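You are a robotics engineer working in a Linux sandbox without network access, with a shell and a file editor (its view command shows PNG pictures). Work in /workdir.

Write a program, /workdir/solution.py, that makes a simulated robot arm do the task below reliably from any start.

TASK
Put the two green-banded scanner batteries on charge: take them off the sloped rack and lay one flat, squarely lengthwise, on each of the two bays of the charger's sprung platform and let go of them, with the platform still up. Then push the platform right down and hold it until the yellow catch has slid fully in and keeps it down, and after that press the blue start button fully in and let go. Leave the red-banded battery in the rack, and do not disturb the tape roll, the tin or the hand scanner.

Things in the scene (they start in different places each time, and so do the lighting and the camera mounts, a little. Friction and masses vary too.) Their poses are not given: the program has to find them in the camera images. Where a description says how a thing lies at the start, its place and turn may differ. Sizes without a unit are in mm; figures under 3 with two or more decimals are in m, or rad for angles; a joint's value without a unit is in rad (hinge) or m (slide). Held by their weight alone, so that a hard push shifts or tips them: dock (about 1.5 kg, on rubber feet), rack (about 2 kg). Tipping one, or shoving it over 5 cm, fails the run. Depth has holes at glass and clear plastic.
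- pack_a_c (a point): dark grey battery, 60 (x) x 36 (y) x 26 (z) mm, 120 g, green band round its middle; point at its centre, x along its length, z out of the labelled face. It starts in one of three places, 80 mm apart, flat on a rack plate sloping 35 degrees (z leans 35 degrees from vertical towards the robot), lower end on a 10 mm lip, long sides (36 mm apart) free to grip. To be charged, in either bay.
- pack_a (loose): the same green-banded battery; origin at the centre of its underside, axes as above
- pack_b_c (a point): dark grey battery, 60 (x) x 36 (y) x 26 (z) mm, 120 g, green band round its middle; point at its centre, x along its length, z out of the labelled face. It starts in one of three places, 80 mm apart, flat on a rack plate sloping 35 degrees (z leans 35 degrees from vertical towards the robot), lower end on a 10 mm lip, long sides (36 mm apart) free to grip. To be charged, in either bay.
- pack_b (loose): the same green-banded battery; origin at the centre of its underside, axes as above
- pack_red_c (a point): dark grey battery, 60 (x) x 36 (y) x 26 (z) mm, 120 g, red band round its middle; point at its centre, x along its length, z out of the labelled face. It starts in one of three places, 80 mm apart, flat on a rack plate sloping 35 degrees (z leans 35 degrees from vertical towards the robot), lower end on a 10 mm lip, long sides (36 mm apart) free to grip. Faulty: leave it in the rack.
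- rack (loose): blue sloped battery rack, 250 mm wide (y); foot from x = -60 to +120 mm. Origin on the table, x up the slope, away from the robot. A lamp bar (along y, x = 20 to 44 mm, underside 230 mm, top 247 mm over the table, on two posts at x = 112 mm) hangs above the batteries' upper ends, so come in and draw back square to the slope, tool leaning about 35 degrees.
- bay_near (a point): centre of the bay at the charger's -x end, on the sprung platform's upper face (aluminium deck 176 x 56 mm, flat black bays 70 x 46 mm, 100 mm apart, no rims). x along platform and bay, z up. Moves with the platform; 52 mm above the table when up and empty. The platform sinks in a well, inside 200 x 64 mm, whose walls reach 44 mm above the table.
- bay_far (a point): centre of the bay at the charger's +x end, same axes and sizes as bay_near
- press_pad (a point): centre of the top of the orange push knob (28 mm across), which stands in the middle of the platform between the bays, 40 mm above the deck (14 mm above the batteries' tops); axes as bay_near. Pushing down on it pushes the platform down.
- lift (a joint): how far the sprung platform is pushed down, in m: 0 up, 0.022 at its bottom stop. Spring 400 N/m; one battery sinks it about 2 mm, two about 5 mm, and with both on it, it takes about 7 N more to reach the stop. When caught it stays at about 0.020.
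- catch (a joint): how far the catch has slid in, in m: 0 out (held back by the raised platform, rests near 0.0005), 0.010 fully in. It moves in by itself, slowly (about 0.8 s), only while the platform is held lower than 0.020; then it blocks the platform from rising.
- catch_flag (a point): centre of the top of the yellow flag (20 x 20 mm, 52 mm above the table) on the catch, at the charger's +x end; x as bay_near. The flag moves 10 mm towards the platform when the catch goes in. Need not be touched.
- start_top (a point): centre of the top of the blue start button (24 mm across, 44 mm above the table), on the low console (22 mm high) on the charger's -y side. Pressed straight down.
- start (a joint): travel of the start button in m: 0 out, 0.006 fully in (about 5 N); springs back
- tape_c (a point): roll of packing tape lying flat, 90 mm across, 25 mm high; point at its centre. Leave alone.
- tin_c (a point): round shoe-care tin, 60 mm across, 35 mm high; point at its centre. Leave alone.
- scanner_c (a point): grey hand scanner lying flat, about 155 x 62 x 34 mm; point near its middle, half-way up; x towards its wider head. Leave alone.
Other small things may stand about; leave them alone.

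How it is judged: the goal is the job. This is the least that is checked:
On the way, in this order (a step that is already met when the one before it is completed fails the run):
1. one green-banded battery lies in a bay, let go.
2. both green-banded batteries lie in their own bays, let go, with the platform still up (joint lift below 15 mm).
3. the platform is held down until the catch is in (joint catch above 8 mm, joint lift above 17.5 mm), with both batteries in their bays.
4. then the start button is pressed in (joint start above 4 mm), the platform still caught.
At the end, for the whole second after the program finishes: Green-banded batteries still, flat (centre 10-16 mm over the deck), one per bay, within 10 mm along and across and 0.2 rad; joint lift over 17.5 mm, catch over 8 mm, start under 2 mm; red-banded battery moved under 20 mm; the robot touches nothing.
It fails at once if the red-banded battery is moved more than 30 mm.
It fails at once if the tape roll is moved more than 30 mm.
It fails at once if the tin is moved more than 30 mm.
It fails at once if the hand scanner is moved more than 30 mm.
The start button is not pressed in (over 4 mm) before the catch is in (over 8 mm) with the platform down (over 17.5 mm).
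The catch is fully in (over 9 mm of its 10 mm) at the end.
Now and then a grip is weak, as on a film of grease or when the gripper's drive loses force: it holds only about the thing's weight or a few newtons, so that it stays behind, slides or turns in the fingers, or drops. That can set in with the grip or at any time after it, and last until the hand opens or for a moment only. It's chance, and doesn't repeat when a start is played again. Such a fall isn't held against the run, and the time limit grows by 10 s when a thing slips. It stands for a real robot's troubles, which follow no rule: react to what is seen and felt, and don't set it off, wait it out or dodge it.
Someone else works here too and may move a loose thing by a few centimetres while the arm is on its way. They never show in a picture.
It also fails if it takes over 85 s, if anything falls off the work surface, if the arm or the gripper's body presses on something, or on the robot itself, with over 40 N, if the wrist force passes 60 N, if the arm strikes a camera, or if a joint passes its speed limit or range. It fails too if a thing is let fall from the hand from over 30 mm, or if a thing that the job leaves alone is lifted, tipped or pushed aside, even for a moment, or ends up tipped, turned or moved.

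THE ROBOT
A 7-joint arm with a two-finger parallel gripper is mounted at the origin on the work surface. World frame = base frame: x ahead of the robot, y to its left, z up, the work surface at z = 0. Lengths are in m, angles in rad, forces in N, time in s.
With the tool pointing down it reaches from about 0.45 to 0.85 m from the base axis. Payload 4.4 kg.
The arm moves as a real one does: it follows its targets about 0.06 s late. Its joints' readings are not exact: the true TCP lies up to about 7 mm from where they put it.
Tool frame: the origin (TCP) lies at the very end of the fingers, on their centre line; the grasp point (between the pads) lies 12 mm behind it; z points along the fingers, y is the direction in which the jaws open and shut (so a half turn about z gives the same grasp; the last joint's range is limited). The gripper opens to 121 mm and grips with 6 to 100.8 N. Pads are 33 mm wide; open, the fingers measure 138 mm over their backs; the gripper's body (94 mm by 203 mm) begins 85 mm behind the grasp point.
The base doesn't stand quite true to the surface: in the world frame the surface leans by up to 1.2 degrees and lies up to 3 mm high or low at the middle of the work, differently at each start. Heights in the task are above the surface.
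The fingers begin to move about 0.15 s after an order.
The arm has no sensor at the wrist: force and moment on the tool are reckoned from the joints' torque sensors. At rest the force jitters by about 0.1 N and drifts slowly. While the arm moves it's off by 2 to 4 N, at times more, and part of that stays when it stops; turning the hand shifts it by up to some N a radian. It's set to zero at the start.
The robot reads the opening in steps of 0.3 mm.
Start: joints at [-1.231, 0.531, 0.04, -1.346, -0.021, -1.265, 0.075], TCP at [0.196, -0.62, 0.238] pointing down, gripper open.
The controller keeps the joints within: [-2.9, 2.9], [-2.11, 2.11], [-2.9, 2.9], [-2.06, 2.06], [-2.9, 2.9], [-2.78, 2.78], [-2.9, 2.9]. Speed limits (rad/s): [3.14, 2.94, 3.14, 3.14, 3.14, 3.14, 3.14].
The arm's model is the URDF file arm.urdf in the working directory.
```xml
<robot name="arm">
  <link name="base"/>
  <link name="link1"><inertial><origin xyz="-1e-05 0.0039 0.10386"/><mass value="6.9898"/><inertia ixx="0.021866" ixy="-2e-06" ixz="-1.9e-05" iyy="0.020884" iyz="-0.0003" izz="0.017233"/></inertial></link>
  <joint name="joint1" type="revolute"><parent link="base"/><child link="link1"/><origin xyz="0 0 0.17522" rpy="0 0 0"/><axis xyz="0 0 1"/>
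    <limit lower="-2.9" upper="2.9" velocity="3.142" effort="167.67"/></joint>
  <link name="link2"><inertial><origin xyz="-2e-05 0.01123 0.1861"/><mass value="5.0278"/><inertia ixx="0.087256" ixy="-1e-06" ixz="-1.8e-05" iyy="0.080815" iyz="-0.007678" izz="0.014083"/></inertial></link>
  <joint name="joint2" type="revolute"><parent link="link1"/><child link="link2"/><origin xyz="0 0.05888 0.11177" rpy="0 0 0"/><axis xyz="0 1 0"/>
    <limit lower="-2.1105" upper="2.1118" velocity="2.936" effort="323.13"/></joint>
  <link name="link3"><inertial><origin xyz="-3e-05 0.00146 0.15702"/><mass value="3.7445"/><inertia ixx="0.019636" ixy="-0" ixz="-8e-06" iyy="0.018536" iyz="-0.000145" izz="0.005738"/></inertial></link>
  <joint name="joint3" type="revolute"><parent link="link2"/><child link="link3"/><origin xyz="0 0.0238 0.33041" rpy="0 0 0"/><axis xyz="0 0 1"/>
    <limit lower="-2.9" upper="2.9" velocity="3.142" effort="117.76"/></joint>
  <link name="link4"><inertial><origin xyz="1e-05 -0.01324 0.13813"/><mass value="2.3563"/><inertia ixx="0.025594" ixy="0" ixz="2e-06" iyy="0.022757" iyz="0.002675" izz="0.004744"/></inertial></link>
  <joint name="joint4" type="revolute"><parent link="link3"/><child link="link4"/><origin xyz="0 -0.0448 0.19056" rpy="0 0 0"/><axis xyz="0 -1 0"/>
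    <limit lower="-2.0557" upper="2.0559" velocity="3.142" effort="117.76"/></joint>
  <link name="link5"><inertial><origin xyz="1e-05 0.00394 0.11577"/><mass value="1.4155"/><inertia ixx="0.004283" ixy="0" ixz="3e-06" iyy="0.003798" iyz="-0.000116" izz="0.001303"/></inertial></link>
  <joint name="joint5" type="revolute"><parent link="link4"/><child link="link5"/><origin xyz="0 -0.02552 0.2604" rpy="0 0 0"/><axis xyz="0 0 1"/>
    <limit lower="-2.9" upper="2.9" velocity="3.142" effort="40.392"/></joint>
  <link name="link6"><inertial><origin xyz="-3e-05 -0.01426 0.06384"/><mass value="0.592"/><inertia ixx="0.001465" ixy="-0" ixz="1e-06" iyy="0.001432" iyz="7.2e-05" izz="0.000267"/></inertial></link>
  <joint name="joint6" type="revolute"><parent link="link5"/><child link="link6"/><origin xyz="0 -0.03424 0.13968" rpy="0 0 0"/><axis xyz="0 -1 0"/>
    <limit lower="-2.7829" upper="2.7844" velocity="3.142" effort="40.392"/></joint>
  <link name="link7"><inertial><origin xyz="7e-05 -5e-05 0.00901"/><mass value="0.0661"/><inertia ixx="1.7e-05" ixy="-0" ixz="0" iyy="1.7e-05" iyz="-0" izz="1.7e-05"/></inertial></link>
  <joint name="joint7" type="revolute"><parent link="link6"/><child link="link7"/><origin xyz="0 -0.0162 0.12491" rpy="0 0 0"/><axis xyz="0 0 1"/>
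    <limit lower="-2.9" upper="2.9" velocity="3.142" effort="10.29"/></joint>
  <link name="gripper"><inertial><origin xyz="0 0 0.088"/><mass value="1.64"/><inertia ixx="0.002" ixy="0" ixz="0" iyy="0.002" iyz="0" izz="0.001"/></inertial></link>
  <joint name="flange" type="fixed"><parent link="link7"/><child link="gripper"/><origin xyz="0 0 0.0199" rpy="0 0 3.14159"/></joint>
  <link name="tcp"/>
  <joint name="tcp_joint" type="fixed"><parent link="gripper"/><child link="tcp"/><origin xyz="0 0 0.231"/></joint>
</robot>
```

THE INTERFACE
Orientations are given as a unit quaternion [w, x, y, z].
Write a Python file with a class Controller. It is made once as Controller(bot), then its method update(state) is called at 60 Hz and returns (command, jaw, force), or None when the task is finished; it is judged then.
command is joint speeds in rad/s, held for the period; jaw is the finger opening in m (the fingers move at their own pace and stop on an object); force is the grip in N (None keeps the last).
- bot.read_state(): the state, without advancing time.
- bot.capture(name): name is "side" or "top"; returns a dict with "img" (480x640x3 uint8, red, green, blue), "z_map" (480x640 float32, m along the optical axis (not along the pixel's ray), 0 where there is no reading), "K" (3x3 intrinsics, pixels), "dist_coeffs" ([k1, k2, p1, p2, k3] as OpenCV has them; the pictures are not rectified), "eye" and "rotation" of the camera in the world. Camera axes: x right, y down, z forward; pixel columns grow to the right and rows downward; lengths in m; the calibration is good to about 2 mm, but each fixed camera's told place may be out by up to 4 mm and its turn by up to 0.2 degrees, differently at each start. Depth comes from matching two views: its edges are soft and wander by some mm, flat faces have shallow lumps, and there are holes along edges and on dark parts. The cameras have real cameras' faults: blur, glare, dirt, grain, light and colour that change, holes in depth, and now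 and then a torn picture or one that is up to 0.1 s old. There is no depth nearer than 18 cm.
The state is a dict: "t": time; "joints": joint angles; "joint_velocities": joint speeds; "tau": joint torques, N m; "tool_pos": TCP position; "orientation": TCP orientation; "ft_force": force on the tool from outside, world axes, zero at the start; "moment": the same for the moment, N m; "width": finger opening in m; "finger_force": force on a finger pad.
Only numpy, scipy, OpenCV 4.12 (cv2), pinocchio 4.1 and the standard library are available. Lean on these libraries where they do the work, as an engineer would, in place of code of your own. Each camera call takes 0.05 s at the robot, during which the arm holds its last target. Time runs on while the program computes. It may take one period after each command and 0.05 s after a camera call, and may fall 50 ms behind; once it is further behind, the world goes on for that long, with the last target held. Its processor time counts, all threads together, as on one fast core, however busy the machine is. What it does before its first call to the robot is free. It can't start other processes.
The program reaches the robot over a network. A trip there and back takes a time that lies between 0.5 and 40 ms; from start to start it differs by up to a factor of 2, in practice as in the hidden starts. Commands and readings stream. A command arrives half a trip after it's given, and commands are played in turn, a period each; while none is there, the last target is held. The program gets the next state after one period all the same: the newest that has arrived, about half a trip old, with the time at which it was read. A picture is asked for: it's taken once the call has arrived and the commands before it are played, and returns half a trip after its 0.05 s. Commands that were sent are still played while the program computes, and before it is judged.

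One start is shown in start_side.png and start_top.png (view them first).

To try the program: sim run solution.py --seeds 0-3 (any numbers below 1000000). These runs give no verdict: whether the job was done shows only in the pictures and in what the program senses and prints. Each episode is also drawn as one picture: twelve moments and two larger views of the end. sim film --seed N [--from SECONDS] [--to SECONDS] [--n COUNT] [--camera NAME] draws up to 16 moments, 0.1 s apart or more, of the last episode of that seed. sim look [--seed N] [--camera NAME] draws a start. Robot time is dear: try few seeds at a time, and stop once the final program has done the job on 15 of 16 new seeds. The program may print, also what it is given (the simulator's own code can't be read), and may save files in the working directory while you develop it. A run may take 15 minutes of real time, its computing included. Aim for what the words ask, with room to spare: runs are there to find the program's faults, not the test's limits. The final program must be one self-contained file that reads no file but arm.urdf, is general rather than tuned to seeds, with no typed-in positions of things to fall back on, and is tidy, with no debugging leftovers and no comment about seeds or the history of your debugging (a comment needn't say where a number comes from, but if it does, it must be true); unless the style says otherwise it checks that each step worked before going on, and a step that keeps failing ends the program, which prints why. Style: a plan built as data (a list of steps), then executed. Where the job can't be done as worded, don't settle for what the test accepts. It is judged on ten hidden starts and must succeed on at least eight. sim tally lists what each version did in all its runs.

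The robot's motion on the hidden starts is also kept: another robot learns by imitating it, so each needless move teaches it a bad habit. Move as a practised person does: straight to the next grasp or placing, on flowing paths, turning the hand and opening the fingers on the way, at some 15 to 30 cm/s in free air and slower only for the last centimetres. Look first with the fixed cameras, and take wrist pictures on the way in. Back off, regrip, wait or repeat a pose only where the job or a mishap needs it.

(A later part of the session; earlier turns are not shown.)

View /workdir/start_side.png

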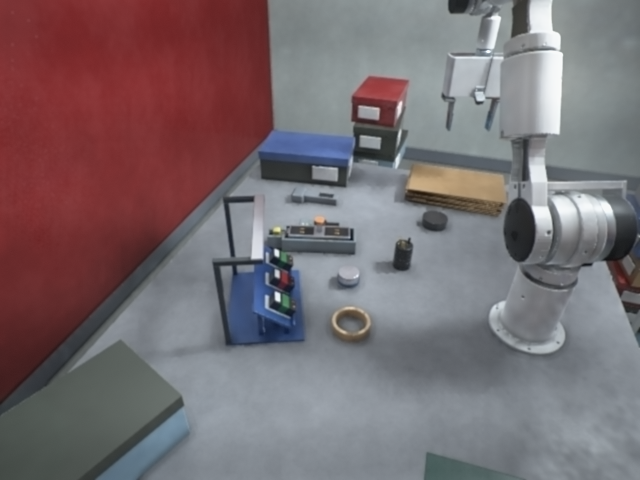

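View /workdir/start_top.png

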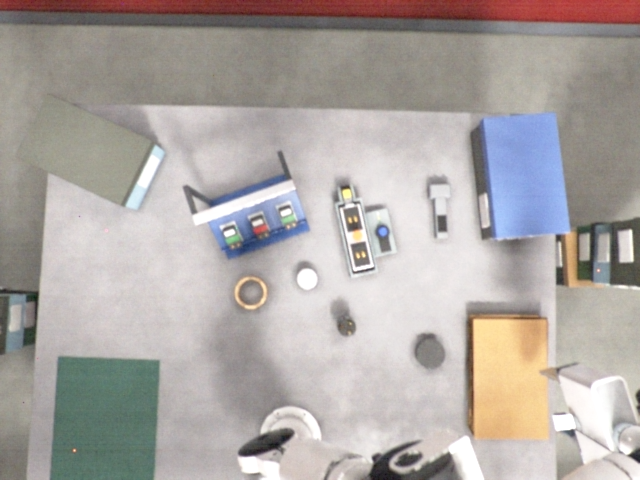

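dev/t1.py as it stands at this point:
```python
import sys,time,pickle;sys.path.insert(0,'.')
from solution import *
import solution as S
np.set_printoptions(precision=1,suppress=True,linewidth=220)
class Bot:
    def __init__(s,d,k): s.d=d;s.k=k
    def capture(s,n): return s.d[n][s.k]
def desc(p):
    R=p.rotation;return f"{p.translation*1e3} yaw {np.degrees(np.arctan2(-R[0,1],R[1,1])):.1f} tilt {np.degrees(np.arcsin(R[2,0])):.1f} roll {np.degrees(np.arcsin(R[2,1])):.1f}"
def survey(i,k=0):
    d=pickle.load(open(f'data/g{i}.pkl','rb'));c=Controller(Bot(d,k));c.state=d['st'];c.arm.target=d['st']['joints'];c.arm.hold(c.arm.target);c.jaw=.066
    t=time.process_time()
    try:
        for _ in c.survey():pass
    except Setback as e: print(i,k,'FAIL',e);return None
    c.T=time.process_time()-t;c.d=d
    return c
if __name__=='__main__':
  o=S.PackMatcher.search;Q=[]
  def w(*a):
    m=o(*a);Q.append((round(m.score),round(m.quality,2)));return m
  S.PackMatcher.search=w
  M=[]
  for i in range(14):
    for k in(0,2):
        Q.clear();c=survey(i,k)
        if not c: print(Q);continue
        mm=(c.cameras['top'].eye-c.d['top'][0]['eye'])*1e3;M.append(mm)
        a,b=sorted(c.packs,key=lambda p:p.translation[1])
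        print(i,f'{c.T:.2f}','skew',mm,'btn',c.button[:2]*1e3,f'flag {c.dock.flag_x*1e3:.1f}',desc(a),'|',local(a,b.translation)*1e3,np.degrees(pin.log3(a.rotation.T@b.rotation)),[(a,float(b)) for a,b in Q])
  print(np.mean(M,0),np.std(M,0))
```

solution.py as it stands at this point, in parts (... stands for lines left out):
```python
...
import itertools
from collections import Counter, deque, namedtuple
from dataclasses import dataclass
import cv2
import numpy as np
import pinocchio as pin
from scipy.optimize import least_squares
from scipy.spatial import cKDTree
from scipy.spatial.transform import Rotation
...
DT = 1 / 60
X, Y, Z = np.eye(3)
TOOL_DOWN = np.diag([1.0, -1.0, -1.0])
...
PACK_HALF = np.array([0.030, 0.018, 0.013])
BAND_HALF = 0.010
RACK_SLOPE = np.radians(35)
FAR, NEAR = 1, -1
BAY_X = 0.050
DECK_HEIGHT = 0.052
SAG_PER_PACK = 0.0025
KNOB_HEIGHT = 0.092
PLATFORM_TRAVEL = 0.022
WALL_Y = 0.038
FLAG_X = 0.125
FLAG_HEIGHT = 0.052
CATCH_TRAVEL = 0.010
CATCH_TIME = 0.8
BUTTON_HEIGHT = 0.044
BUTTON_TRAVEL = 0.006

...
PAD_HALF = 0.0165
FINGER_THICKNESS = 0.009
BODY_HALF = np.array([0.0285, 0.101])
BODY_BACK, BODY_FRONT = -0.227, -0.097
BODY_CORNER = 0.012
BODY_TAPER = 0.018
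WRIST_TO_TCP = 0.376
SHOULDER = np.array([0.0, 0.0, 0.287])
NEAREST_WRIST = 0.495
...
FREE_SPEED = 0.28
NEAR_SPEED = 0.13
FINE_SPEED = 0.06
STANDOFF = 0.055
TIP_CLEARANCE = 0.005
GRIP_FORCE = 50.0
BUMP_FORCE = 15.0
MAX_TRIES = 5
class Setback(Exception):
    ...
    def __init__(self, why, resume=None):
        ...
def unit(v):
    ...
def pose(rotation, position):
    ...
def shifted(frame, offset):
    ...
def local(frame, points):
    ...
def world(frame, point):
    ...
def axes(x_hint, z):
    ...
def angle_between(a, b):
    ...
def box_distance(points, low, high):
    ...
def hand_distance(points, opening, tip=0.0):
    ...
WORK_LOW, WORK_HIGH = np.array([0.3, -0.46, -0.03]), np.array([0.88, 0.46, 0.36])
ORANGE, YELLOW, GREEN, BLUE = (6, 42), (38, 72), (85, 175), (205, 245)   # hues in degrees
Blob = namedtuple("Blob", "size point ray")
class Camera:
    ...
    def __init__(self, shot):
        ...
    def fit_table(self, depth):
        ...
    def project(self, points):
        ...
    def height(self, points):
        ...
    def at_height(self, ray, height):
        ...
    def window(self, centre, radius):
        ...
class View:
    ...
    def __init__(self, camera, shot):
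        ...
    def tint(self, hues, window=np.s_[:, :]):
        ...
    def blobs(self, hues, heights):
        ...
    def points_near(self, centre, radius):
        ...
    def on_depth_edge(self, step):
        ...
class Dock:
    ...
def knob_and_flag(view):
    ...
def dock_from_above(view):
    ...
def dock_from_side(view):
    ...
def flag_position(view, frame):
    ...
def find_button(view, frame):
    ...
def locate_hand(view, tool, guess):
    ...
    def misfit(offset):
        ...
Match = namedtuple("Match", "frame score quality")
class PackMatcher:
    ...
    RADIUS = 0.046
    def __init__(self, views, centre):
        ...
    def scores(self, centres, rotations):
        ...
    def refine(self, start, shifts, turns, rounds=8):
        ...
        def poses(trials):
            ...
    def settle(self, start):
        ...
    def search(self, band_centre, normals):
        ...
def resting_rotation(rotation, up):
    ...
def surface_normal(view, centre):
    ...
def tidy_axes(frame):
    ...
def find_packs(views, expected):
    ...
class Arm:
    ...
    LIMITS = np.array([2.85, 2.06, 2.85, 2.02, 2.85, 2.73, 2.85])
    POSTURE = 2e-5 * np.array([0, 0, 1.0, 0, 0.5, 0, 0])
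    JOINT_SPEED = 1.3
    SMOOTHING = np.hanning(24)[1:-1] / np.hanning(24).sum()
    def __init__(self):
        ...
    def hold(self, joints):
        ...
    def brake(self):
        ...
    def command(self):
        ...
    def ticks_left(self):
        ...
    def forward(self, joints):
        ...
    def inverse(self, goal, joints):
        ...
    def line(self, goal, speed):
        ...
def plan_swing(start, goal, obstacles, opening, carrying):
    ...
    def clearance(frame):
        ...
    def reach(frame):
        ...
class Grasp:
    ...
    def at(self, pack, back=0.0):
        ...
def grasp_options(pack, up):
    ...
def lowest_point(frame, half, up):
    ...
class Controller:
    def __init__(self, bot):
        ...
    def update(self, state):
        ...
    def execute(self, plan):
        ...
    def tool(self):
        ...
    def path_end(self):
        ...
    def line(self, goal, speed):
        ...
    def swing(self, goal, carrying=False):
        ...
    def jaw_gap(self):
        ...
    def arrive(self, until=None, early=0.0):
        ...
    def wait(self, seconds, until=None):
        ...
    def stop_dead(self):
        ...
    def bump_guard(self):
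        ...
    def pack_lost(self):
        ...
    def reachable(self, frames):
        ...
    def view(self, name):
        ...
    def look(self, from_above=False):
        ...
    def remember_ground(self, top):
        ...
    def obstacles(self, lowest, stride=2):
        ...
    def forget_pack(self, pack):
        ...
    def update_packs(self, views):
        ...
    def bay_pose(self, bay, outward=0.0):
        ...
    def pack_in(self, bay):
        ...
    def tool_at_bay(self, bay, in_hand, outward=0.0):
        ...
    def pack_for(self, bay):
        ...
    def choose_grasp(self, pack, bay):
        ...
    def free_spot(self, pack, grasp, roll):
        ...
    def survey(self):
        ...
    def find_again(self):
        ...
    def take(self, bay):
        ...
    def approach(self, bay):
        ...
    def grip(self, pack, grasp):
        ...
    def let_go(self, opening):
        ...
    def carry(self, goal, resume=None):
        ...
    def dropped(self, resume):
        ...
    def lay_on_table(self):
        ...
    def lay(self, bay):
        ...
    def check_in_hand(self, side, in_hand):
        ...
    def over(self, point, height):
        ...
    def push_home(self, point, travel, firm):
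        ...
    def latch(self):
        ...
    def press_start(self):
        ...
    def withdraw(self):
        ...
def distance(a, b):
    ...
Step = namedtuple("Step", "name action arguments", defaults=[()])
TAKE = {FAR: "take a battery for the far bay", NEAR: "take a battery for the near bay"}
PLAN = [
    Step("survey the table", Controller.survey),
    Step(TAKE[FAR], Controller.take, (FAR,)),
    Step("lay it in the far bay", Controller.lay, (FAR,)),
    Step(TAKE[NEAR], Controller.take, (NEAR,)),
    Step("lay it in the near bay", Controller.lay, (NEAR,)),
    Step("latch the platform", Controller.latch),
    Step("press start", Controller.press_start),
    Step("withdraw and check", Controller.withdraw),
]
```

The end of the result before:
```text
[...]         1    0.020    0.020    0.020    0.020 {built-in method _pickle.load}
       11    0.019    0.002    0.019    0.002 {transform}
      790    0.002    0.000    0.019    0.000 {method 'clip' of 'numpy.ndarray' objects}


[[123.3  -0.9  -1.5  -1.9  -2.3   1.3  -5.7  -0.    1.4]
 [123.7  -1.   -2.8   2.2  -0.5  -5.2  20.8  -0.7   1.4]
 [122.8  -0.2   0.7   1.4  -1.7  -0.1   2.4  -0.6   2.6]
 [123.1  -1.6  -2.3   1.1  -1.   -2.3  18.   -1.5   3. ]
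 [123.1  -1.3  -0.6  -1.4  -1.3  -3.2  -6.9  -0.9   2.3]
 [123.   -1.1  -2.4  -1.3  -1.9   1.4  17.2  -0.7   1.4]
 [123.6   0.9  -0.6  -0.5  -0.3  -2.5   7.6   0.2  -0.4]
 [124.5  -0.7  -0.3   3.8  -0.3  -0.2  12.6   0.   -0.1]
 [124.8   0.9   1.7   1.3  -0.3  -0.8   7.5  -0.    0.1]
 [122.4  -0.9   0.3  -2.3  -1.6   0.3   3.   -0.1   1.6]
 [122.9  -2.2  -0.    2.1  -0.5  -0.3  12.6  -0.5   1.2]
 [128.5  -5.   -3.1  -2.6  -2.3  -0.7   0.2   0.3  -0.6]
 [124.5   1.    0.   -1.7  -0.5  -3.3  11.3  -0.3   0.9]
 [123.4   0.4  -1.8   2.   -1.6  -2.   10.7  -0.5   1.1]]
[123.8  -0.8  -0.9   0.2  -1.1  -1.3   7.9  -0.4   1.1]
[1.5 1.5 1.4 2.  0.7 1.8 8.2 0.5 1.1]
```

```bash
cd /workdir; sed -i 's/^FLAG_X = 0.125/FLAG_X = 0.124/' solution.py; grep -n "^class \|^def \|^# ---" solution.py | head -60; cat > dev/t3.py <<'E'
from t1 import *
np.set_printoptions(precision=2,suppress=True,linewidth=220)
def run(c,goal,carry,name):
    t=time.process_time();a=c.path_end();n0=len(c.arm.queue)
    for _ in c.swing(goal,carry):pass
    T=time.process_time()-t
    Q=np.array(c.arm.queue)[n0:];F=[c.arm.forward(q) for q in Q[::3]];ob=c.obstacles(.05);hi=c.obstacles(.2,1)
    P=np.array([f.translation for f in F])
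    print(f'   {name} cpu {T*1e3:.0f} dur {len(Q)/60:.2f} len {np.linalg.norm(np.diff(P,axis=0),axis=1).sum():.2f}/{distance(a,goal):.2f} zmax {P[:,2].max():.3f} clear {min(hand_distance(local(f,ob),c.jaw_gap()).min() for f in F)*1e3:.0f} bar {min(hand_distance(local(f,hi),.04).min() for f in F)*1e3:.0f} err {distance(F[-1],goal)*1e3:.0f} qtravel',abs(np.diff(Q,axis=0)).sum(0),'end',Q[-1])
for i in range(14):
    c=survey(i);print(i)
    for bay in(FAR,NEAR):
        p=c.pack_for(bay);t=time.process_time();g=c.choose_grasp(p,bay);T=time.process_time()-t
        print(f'  grasp cpu {T*1e3:.0f} lean {np.degrees(np.arccos(-g.at(p).rotation[2,2])):.0f} open {g.opening} tcp',g.tool.translation*1e3,g.spot is None)
        c.jaw=g.opening;run(c,g.at(p,STANDOFF),False,'go   ');c.line(g.at(p),.1);c.line(g.at(p,STANDOFF),.1);c.held=g;c.forget_pack(p)
        run(c,shifted(c.tool_at_bay(bay,g.tool,.006),.052*c.up),True,'carry');c.held=None;c.packs.append(c.bay_pose(bay))
E
export OMP_NUM_THREADS=1 OPENBLAS_NUM_THREADS=1; python3 dev/t3.py
```

```text
64:class Setback(Exception):
72:# ---------------------------------------------------------------------- geometry
74:def unit(v):
78:def pose(rotation, position):
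82:def shifted(frame, offset):
86:def local(frame, points):
90:def world(frame, point):
94:def axes(x_hint, z):
99:def angle_between(a, b):
103:def box_distance(points, low, high):
109:def hand_distance(points, opening, tip=0.0):
119:# ---------------------------------------------------------------------- cameras
127:class Camera:
177:class View:
226:# ---------------------------------------------------------------------- charger
229:class Dock:
234:def knob_and_flag(view):
242:def dock_from_above(view):
252:def dock_from_side(view):
274:def flag_position(view, frame):
284:def find_button(view, frame):
293:# ---------------------------------------------------------------------- hand
295:def locate_hand(view, tool, guess):
318:# ---------------------------------------------------------------------- batteries
323:class PackMatcher:
410:def resting_rotation(rotation, up):
419:def surface_normal(view, centre):
428:def tidy_axes(frame):
434:def find_packs(views, expected):
461:# ---------------------------------------------------------------------- arm
463:class Arm:
541:def plan_swing(start, goal, obstacles, opening, carrying):
587:# ---------------------------------------------------------------------- grasps
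590:class Grasp:
601:def grasp_options(pack, up):
628:def lowest_point(frame, half, up):
632:# ---------------------------------------------------------------------- the job
634:class Controller:
1135:def distance(a, b):
0
  grasp cpu 119 lean 19 open 0.066 tcp [ 0.    0.   -3.73] True
   go    cpu 56 dur 3.07 len 0.80/0.80 zmax 0.238 clear 37 bar 71 err 0 qtravel [1.29 0.54 0.06 0.73 0.16 0.79 0.24] end [ 0.07  0.47  0.03 -1.87  0.06 -0.47 -0.17]
   carry cpu 27 dur 0.88 len 0.21/0.21 zmax 0.132 clear 30 bar 71 err 2 qtravel [0.2  0.3  0.06 0.53 0.15 0.81 0.17] end [-0.14  0.76 -0.03 -1.33 -0.08 -1.31 -0.34]
  grasp cpu 106 lean 24 open 0.066 tcp [ 0.    0.   -5.13] True
   go    cpu 40 dur 1.28 len 0.36/0.36 zmax 0.136 clear 33 bar 78 err 2 qtravel [0.64 0.35 0.15 0.62 0.23 1.   0.69] end [ 0.51  0.47 -0.11 -1.96 -0.13 -0.3   0.36]
   carry cpu 51 dur 1.68 len 0.42/0.41 zmax 0.160 clear 30 bar 82 err 2 qtravel [0.72 0.31 0.14 0.24 0.25 0.72 0.76] end [-0.23  0.55 -0.02 -1.72 -0.08 -1.04 -0.41]
1
  grasp cpu 19 lean 30 open 0.066 tcp [ 0.    0.   -6.56] True
   go    cpu 65 dur 3.70 len 0.95/0.93 zmax 0.238 clear 37 bar 89 err 4 qtravel [1.74 0.5  0.43 0.67 0.49 1.09 0.86] end [ 0.52  0.44 -0.16 -2.02  0.46 -0.18 -0.43]
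   carry cpu 21 dur 1.37 len 0.39/0.39 zmax 0.137 clear 37 bar 89 err 0 qtravel [0.75 0.32 0.23 0.41 0.45 0.84 0.42] end [-0.24  0.6   0.   -1.61  0.01 -1.03 -0.01]
  grasp cpu 32 lean 30 open 0.066 tcp [ 0.    0.   -6.56] True
   go    cpu 27 dur 1.68 len 0.45/0.46 zmax 0.138 clear 33 bar 89 err 2 qtravel [1.02 0.38 0.32 0.4  0.34 0.87 0.28] end [ 0.79  0.47 -0.28 -2.02  0.28 -0.15 -0.07]
   carry cpu 39 dur 1.68 len 0.44/0.45 zmax 0.138 clear 29 bar 90 err 2 qtravel [1.03 0.27 0.38 0.1  0.32 0.72 0.16] end [-0.24  0.43  0.   -1.92  0.01 -0.88 -0.02]
2
  grasp cpu 62 lean 21 open 0.066 tcp [ 0.    0.   -3.73] True
   go    cpu 64 dur 3.07 len 0.80/0.80 zmax 0.238 clear 37 bar 73 err 0 qtravel [1.43 0.48 0.26 0.67 0.19 0.9  0.41] end [ 0.21  0.39 -0.05 -2.02  0.06 -0.36 -0.07]
   carry cpu 23 dur 1.15 len 0.29/0.30 zmax 0.142 clear 42 bar 62 err 4 qtravel [0.45 0.39 0.09 0.71 0.15 0.92 0.23] end [-0.25  0.77 -0.02 -1.3  -0.06 -1.31 -0.3 ]
  grasp cpu 108 lean 21 open 0.05399999999999999 tcp [ 0.    0.   -3.73] True
   go    cpu 27 dur 1.30 len 0.37/0.37 zmax 0.142 clear 36 bar 62 err 4 qtravel [0.64 0.4  0.12 0.71 0.19 0.94 0.37] end [ 0.39  0.4  -0.08 -2.02  0.01 -0.36  0.06]
   carry cpu 50 dur 1.57 len 0.40/0.39 zmax 0.140 clear 33 bar 68 err 0 qtravel [0.69 0.35 0.12 0.38 0.16 0.76 0.39] end [-0.31  0.6  -0.02 -1.64 -0.08 -1.13 -0.34]
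3
  grasp cpu 68 lean 31 open 0.066 tcp [ 0.    0.   -6.56] True
   go    cpu 90 dur 3.30 len 0.92/0.92 zmax 0.245 clear 38 bar 84 err 4 qtravel [1.93 0.73 0.72 0.67 0.52 1.11 0.86] end [ 0.7   0.49 -0.35 -2.02  0.47 -0.15 -0.23]
   carry cpu 27 dur 1.40 len 0.36/0.36 zmax 0.136 clear 37 bar 61 err 4 qtravel [0.91 0.39 0.37 0.51 0.57 0.91 0.55] end [-0.21  0.65  0.01 -1.51  0.01 -1.07 -0.01]
  grasp cpu 37 lean 31 open 0.066 tcp [ 0.    0.   -6.56] True
   go    cpu 30 dur 1.68 len 0.44/0.44 zmax 0.138 clear 35 bar 58 err 2 qtravel [1.07 0.4  0.36 0.5  0.28 0.93 0.39] end [ 0.86  0.51 -0.34 -2.02 -0.01 -0.13  0.37]
   carry cpu 36 dur 1.68 len 0.42/0.43 zmax 0.137 clear 35 bar 82 err 2 qtravel [1.06 0.35 0.36 0.19 0.19 0.77 0.38] end [-0.21  0.48  0.   -1.83  0.02 -0.91 -0.02]
4
  grasp cpu 24 lean 25 open 0.066 tcp [ 0.    0.   -5.13] True
   go    cpu 26 dur 3.07 len 0.81/0.81 zmax 0.238 clear 35 bar 79 err 0 qtravel [1.66 0.55 0.4  0.67 0.26 1.   0.49] end [ 0.44  0.44 -0.26 -2.02  0.12 -0.26  0.12]
   carry cpu 13 dur 1.00 len 0.24/0.24 zmax 0.138 clear 30 bar 44 err 4 qtravel [0.63 0.37 0.26 0.6  0.26 0.92 0.47] end [-0.21  0.7  -0.   -1.42 -0.   -1.2  -0.12]
  grasp cpu 21 lean 30 open 0.066 tcp [ 0.    0.   -6.56] True
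   go    cpu 19 dur 1.67 len 0.40/0.40 zmax 0.140 clear 35 bar 38 err 0 qtravel [1.07 0.44 0.42 0.59 0.34 1.03 0.84] end [ 0.86  0.54 -0.4  -2.01 -0.21 -0.16  0.72]
   carry cpu 25 dur 1.75 len 0.41/0.41 zmax 0.138 clear 31 bar 87 err 4 qtravel [1.09 0.34 0.4  0.17 0.36 0.74 0.89] end [-0.24  0.48  0.   -1.83  0.01 -0.92 -0.15]
5
  grasp cpu 14 lean 34 open 0.066 tcp [ 0.  0. -8.] True
   go    cpu 39 dur 3.10 len 0.86/0.86 zmax 0.238 clear 39 bar 92 err 4 qtravel [1.38 0.45 0.27 0.67 0.44 1.19 0.85] end [ 0.16  0.46  0.01 -2.02  0.41 -0.07 -0.46]
   carry cpu 13 dur 1.42 len 0.31/0.31 zmax 0.134 clear 36 bar 92 err 0 qtravel [0.43 0.28 0.12 0.54 0.41 0.93 0.39] end [-0.28  0.66 -0.   -1.48 -0.   -1.01 -0.07]
  grasp cpu 18 lean 34 open 0.066 tcp [ 0.  0. -8.] True
   go    cpu 19 dur 1.68 len 0.46/0.46 zmax 0.134 clear 33 bar 97 err 2 qtravel [1.02 0.39 0.34 0.52 0.26 0.97 0.43] end [ 0.75  0.56 -0.32 -2.   -0.03 -0.02  0.33]
   carry cpu 27 dur 1.68 len 0.46/0.46 zmax 0.133 clear 35 bar 98 err 2 qtravel [1.03 0.35 0.33 0.23 0.22 0.82 0.44] end [-0.3   0.49 -0.   -1.8  -0.   -0.85 -0.09]
6
  grasp cpu 68 lean 21 open 0.066 tcp [ 0.    0.   -3.73] True
   go    cpu 128 dur 3.50 len 0.95/0.93 zmax 0.248 clear 38 bar 71 err 4 qtravel [1.89 0.6  0.42 0.67 0.26 0.88 0.53] end [ 0.67  0.39 -0.21 -2.02  0.2  -0.38 -0.13]
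   carry cpu 27 dur 1.38 len 0.34/0.34 zmax 0.146 clear 41 bar 57 err 2 qtravel [0.76 0.41 0.23 0.61 0.22 0.89 0.21] end [-0.11  0.7   0.01 -1.41  0.02 -1.29  0.02]
  grasp cpu 87 lean 21 open 0.066 tcp [ 0.    0.   -3.73] True
   go    cpu 35 dur 1.70 len 0.41/0.42 zmax 0.145 clear 35 bar 55 err 4 qtravel [1.   0.43 0.29 0.6  0.23 0.91 0.28] end [ 0.9   0.41 -0.26 -2.02  0.06 -0.37  0.2 ]
   carry cpu 42 dur 1.53 len 0.39/0.39 zmax 0.144 clear 36 bar 73 err 2 qtravel [0.99 0.33 0.28 0.27 0.14 0.74 0.19] end [-0.1   0.53  0.01 -1.75  0.02 -1.12  0.02]
7
  grasp cpu 45 lean 29 open 0.066 tcp [ 0.    0.   -6.56] True
   go    cpu 76 dur 3.10 len 0.84/0.84 zmax 0.238 clear 40 bar 92 err 4 qtravel [1.33 0.43 0.24 0.67 0.41 1.03 0.86] end [ 0.11  0.41  0.02 -2.02  0.4  -0.23 -0.55]
   carry cpu 24 dur 1.03 len 0.25/0.24 zmax 0.141 clear 37 bar 91 err 2 qtravel [0.29 0.23 0.14 0.38 0.38 0.8  0.42] end [-0.18  0.57 -0.   -1.64 -0.01 -1.03 -0.11]
  grasp cpu 30 lean 29 open 0.066 tcp [ 0.    0.   -6.56] True
   go    cpu 24 dur 1.37 len 0.38/0.38 zmax 0.142 clear 36 bar 88 err 0 qtravel [0.89 0.33 0.3  0.38 0.33 0.85 0.35] end [ 0.71  0.47 -0.28 -2.02  0.19 -0.17  0.01]
   carry cpu 49 dur 1.68 len 0.41/0.40 zmax 0.166 clear 31 bar 89 err 2 qtravel [0.91 0.37 0.29 0.08 0.22 0.71 0.21] end [-0.2   0.41 -0.   -1.94 -0.01 -0.89 -0.13]
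8
  grasp cpu 53 lean 30 open 0.066 tcp [ 0.    0.   -6.56] True
   go    cpu 74 dur 3.10 len 0.86/0.86 zmax 0.238 clear 39 bar 92 err 4 qtravel [1.35 0.45 0.25 0.67 0.34 1.07 0.79] end [ 0.13  0.43  0.06 -2.02  0.32 -0.2  -0.47]
   carry cpu 19 dur 0.93 len 0.20/0.20 zmax 0.131 clear 39 bar 92 err 2 qtravel [0.15 0.16 0.14 0.27 0.32 0.76 0.27] end [-0.03  0.52 -0.01 -1.75 -0.02 -0.96 -0.18]
  grasp cpu 52 lean 30 open 0.066 tcp [ 0.    0.   -6.56] True
   go    cpu 18 dur 1.10 len 0.25/0.26 zmax 0.136 clear 38 bar 90 err 4 qtravel [0.39 0.21 0.16 0.26 0.43 0.77 0.3 ] end [ 0.36  0.44 -0.07 -2.02  0.41 -0.19 -0.48]
   carry cpu 78 dur 1.42 len 0.38/0.32 zmax 0.200 clear 38 bar 90 err 0 qtravel [0.43 0.38 0.21 0.13 0.42 0.71 0.36] end [-0.02  0.38 -0.07 -2.02  0.   -0.84 -0.24]
9
  grasp cpu 49 lean 24 open 0.066 tcp [ 0.    0.   -5.13] True
   go    cpu 90 dur 3.20 len 0.89/0.87 zmax 0.238 clear 39 bar 84 err 4 qtravel [1.62 0.48 0.43 0.67 0.58 0.9  0.84] end [ 0.4   0.41 -0.18 -2.02  0.56 -0.36 -0.77]
   carry cpu 27 dur 1.40 len 0.37/0.37 zmax 0.131 clear 43 bar 83 err 4 qtravel [0.62 0.42 0.33 0.62 0.6  0.84 0.4 ] end [-0.23  0.72 -0.02 -1.4  -0.06 -1.19 -0.36]
  grasp cpu 67 lean 19 open 0.066 tcp [ 0.    0.   -3.73] True
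   go    cpu 31 dur 1.68 len 0.44/0.45 zmax 0.132 clear 39 bar 73 err 2 qtravel [0.84 0.42 0.26 0.61 0.31 0.79 0.27] end [ 0.62  0.41 -0.19 -2.02  0.24 -0.4  -0.27]
   carry cpu 51 dur 1.68 len 0.46/0.46 zmax 0.132 clear 35 bar 75 err 2 qtravel [0.88 0.4  0.27 0.39 0.35 0.73 0.17] end [-0.27  0.62 -0.03 -1.63 -0.11 -1.14 -0.38]
10
  grasp cpu 53 lean 24 open 0.066 tcp [ 0.    0.   -5.13] True
   go    cpu 63 dur 2.82 len 0.76/0.76 zmax 0.238 clear 35 bar 80 err 0 qtravel [1.34 0.52 0.48 0.66 0.61 0.87 0.93] end [ 0.13  0.4  -0.16 -2.02  0.6  -0.39 -0.86]
   carry cpu 49 dur 1.13 len 0.24/0.22 zmax 0.154 clear 29 bar 34 err 2 qtravel [0.35 0.46 0.28 0.74 0.58 0.89 0.78] end [-0.23  0.77 -0.   -1.28 -0.   -1.28 -0.06]
  grasp cpu 93 lean 19 open 0.066 tcp [ 0.    0.   -3.73] True
   go    cpu 26 dur 1.15 len 0.29/0.30 zmax 0.137 clear 25 bar 25 err 3 qtravel [0.59 0.45 0.27 0.72 0.34 0.84 0.37] end [ 0.36  0.39 -0.2  -2.02  0.34 -0.43 -0.43]
   carry cpu 26 dur 1.13 len 0.27/0.27 zmax 0.138 clear 38 bar 72 err 2 qtravel [0.58 0.35 0.24 0.47 0.33 0.78 0.34] end [-0.24  0.65 -0.   -1.55 -0.01 -1.22 -0.07]
11
  grasp cpu 163 lean 15 open 0.066 tcp [ 8.    0.   -2.36] True
   go    cpu 93 dur 3.60 len 0.95/0.93 zmax 0.238 clear 33 bar 46 err 4 qtravel [1.84 0.54 0.23 0.73 0.27 0.73 0.57] end [ 0.62  0.42 -0.08 -1.95 -0.17 -0.53  0.59]
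   carry cpu 53 dur 1.70 len 0.47/0.47 zmax 0.141 clear 29 bar 29 err 4 qtravel [0.89 0.61 0.09 0.98 0.23 1.01 0.61] end [-0.27  0.91 -0.   -1.02 -0.01 -1.55 -0.03]
  grasp cpu 133 lean 15 open 0.066 tcp [ 0.    0.   -2.36] True
   go    cpu 60 dur 2.13 len 0.55/0.55 zmax 0.139 clear 25 bar 25 err 2 qtravel [1.05 0.61 0.11 0.93 0.26 0.96 0.84] end [ 0.78  0.47 -0.09 -1.9  -0.21 -0.57  0.75]
   carry cpu 34 dur 2.07 len 0.51/0.51 zmax 0.137 clear 29 bar 44 err 0 qtravel [1.05 0.38 0.11 0.44 0.29 0.74 0.77] end [-0.28  0.7  -0.   -1.47 -0.01 -1.31 -0.03]
12
  grasp cpu 152 lean 26 open 0.05399999999999999 tcp [ 0.    0.   -5.13] True
   go    cpu 97 dur 3.10 len 0.84/0.84 zmax 0.238 clear 34 bar 83 err 4 qtravel [1.59 0.47 0.23 0.67 0.19 1.01 0.44] end [ 0.37  0.43 -0.15 -2.02  0.06 -0.25  0.02]
   carry cpu 20 dur 0.93 len 0.23/0.23 zmax 0.141 clear 31 bar 82 err 2 qtravel [0.49 0.24 0.14 0.39 0.19 0.83 0.19] end [-0.14  0.58 -0.   -1.63 -0.   -1.09  0.04]
  grasp cpu 58 lean 31 open 0.066 tcp [ 0.    0.   -6.56] True
   go    cpu 10 dur 1.32 len 0.31/0.31 zmax 0.142 clear 37 bar 89 err 0 qtravel [0.9  0.36 0.41 0.38 0.49 0.95 0.52] end [ 0.76  0.52 -0.41 -2.02  0.22 -0.13  0.1 ]
   carry cpu 33 dur 1.38 len 0.35/0.33 zmax 0.164 clear 36 bar 92 err 2 qtravel [0.89 0.31 0.55 0.   0.28 0.69 0.12] end [-0.13  0.36 -0.   -2.02 -0.01 -0.83  0.05]
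13
  grasp cpu 88 lean 24 open 0.066 tcp [ 0.    0.   -5.13] True
   go    cpu 55 dur 3.60 len 0.94/0.92 zmax 0.238 clear 34 bar 75 err 4 qtravel [1.89 0.55 0.35 0.69 0.42 0.96 0.65] end [ 0.67  0.48 -0.23 -1.99 -0.25 -0.3   0.69]
   carry cpu 71 dur 1.30 len 0.34/0.32 zmax 0.161 clear 28 bar 27 err 4 qtravel [0.78 0.55 0.23 0.75 0.28 0.98 0.68] end [-0.12  0.77  0.   -1.28  0.   -1.28 -0.01]
  grasp cpu 58 lean 24 open 0.066 tcp [ 0.    0.   -5.13] True
   go    cpu 48 dur 1.68 len 0.41/0.40 zmax 0.137 clear 26 bar 25 err 2 qtravel [0.92 0.49 0.25 0.67 0.33 0.89 0.87] end [ 0.81  0.54 -0.24 -1.89 -0.3  -0.38  0.87]
   carry cpu 23 dur 1.67 len 0.39/0.39 zmax 0.136 clear 35 bar 72 err 0 qtravel [0.92 0.29 0.24 0.27 0.33 0.72 0.86] end [-0.12  0.59  0.   -1.64  0.   -1.1  -0.01]
```

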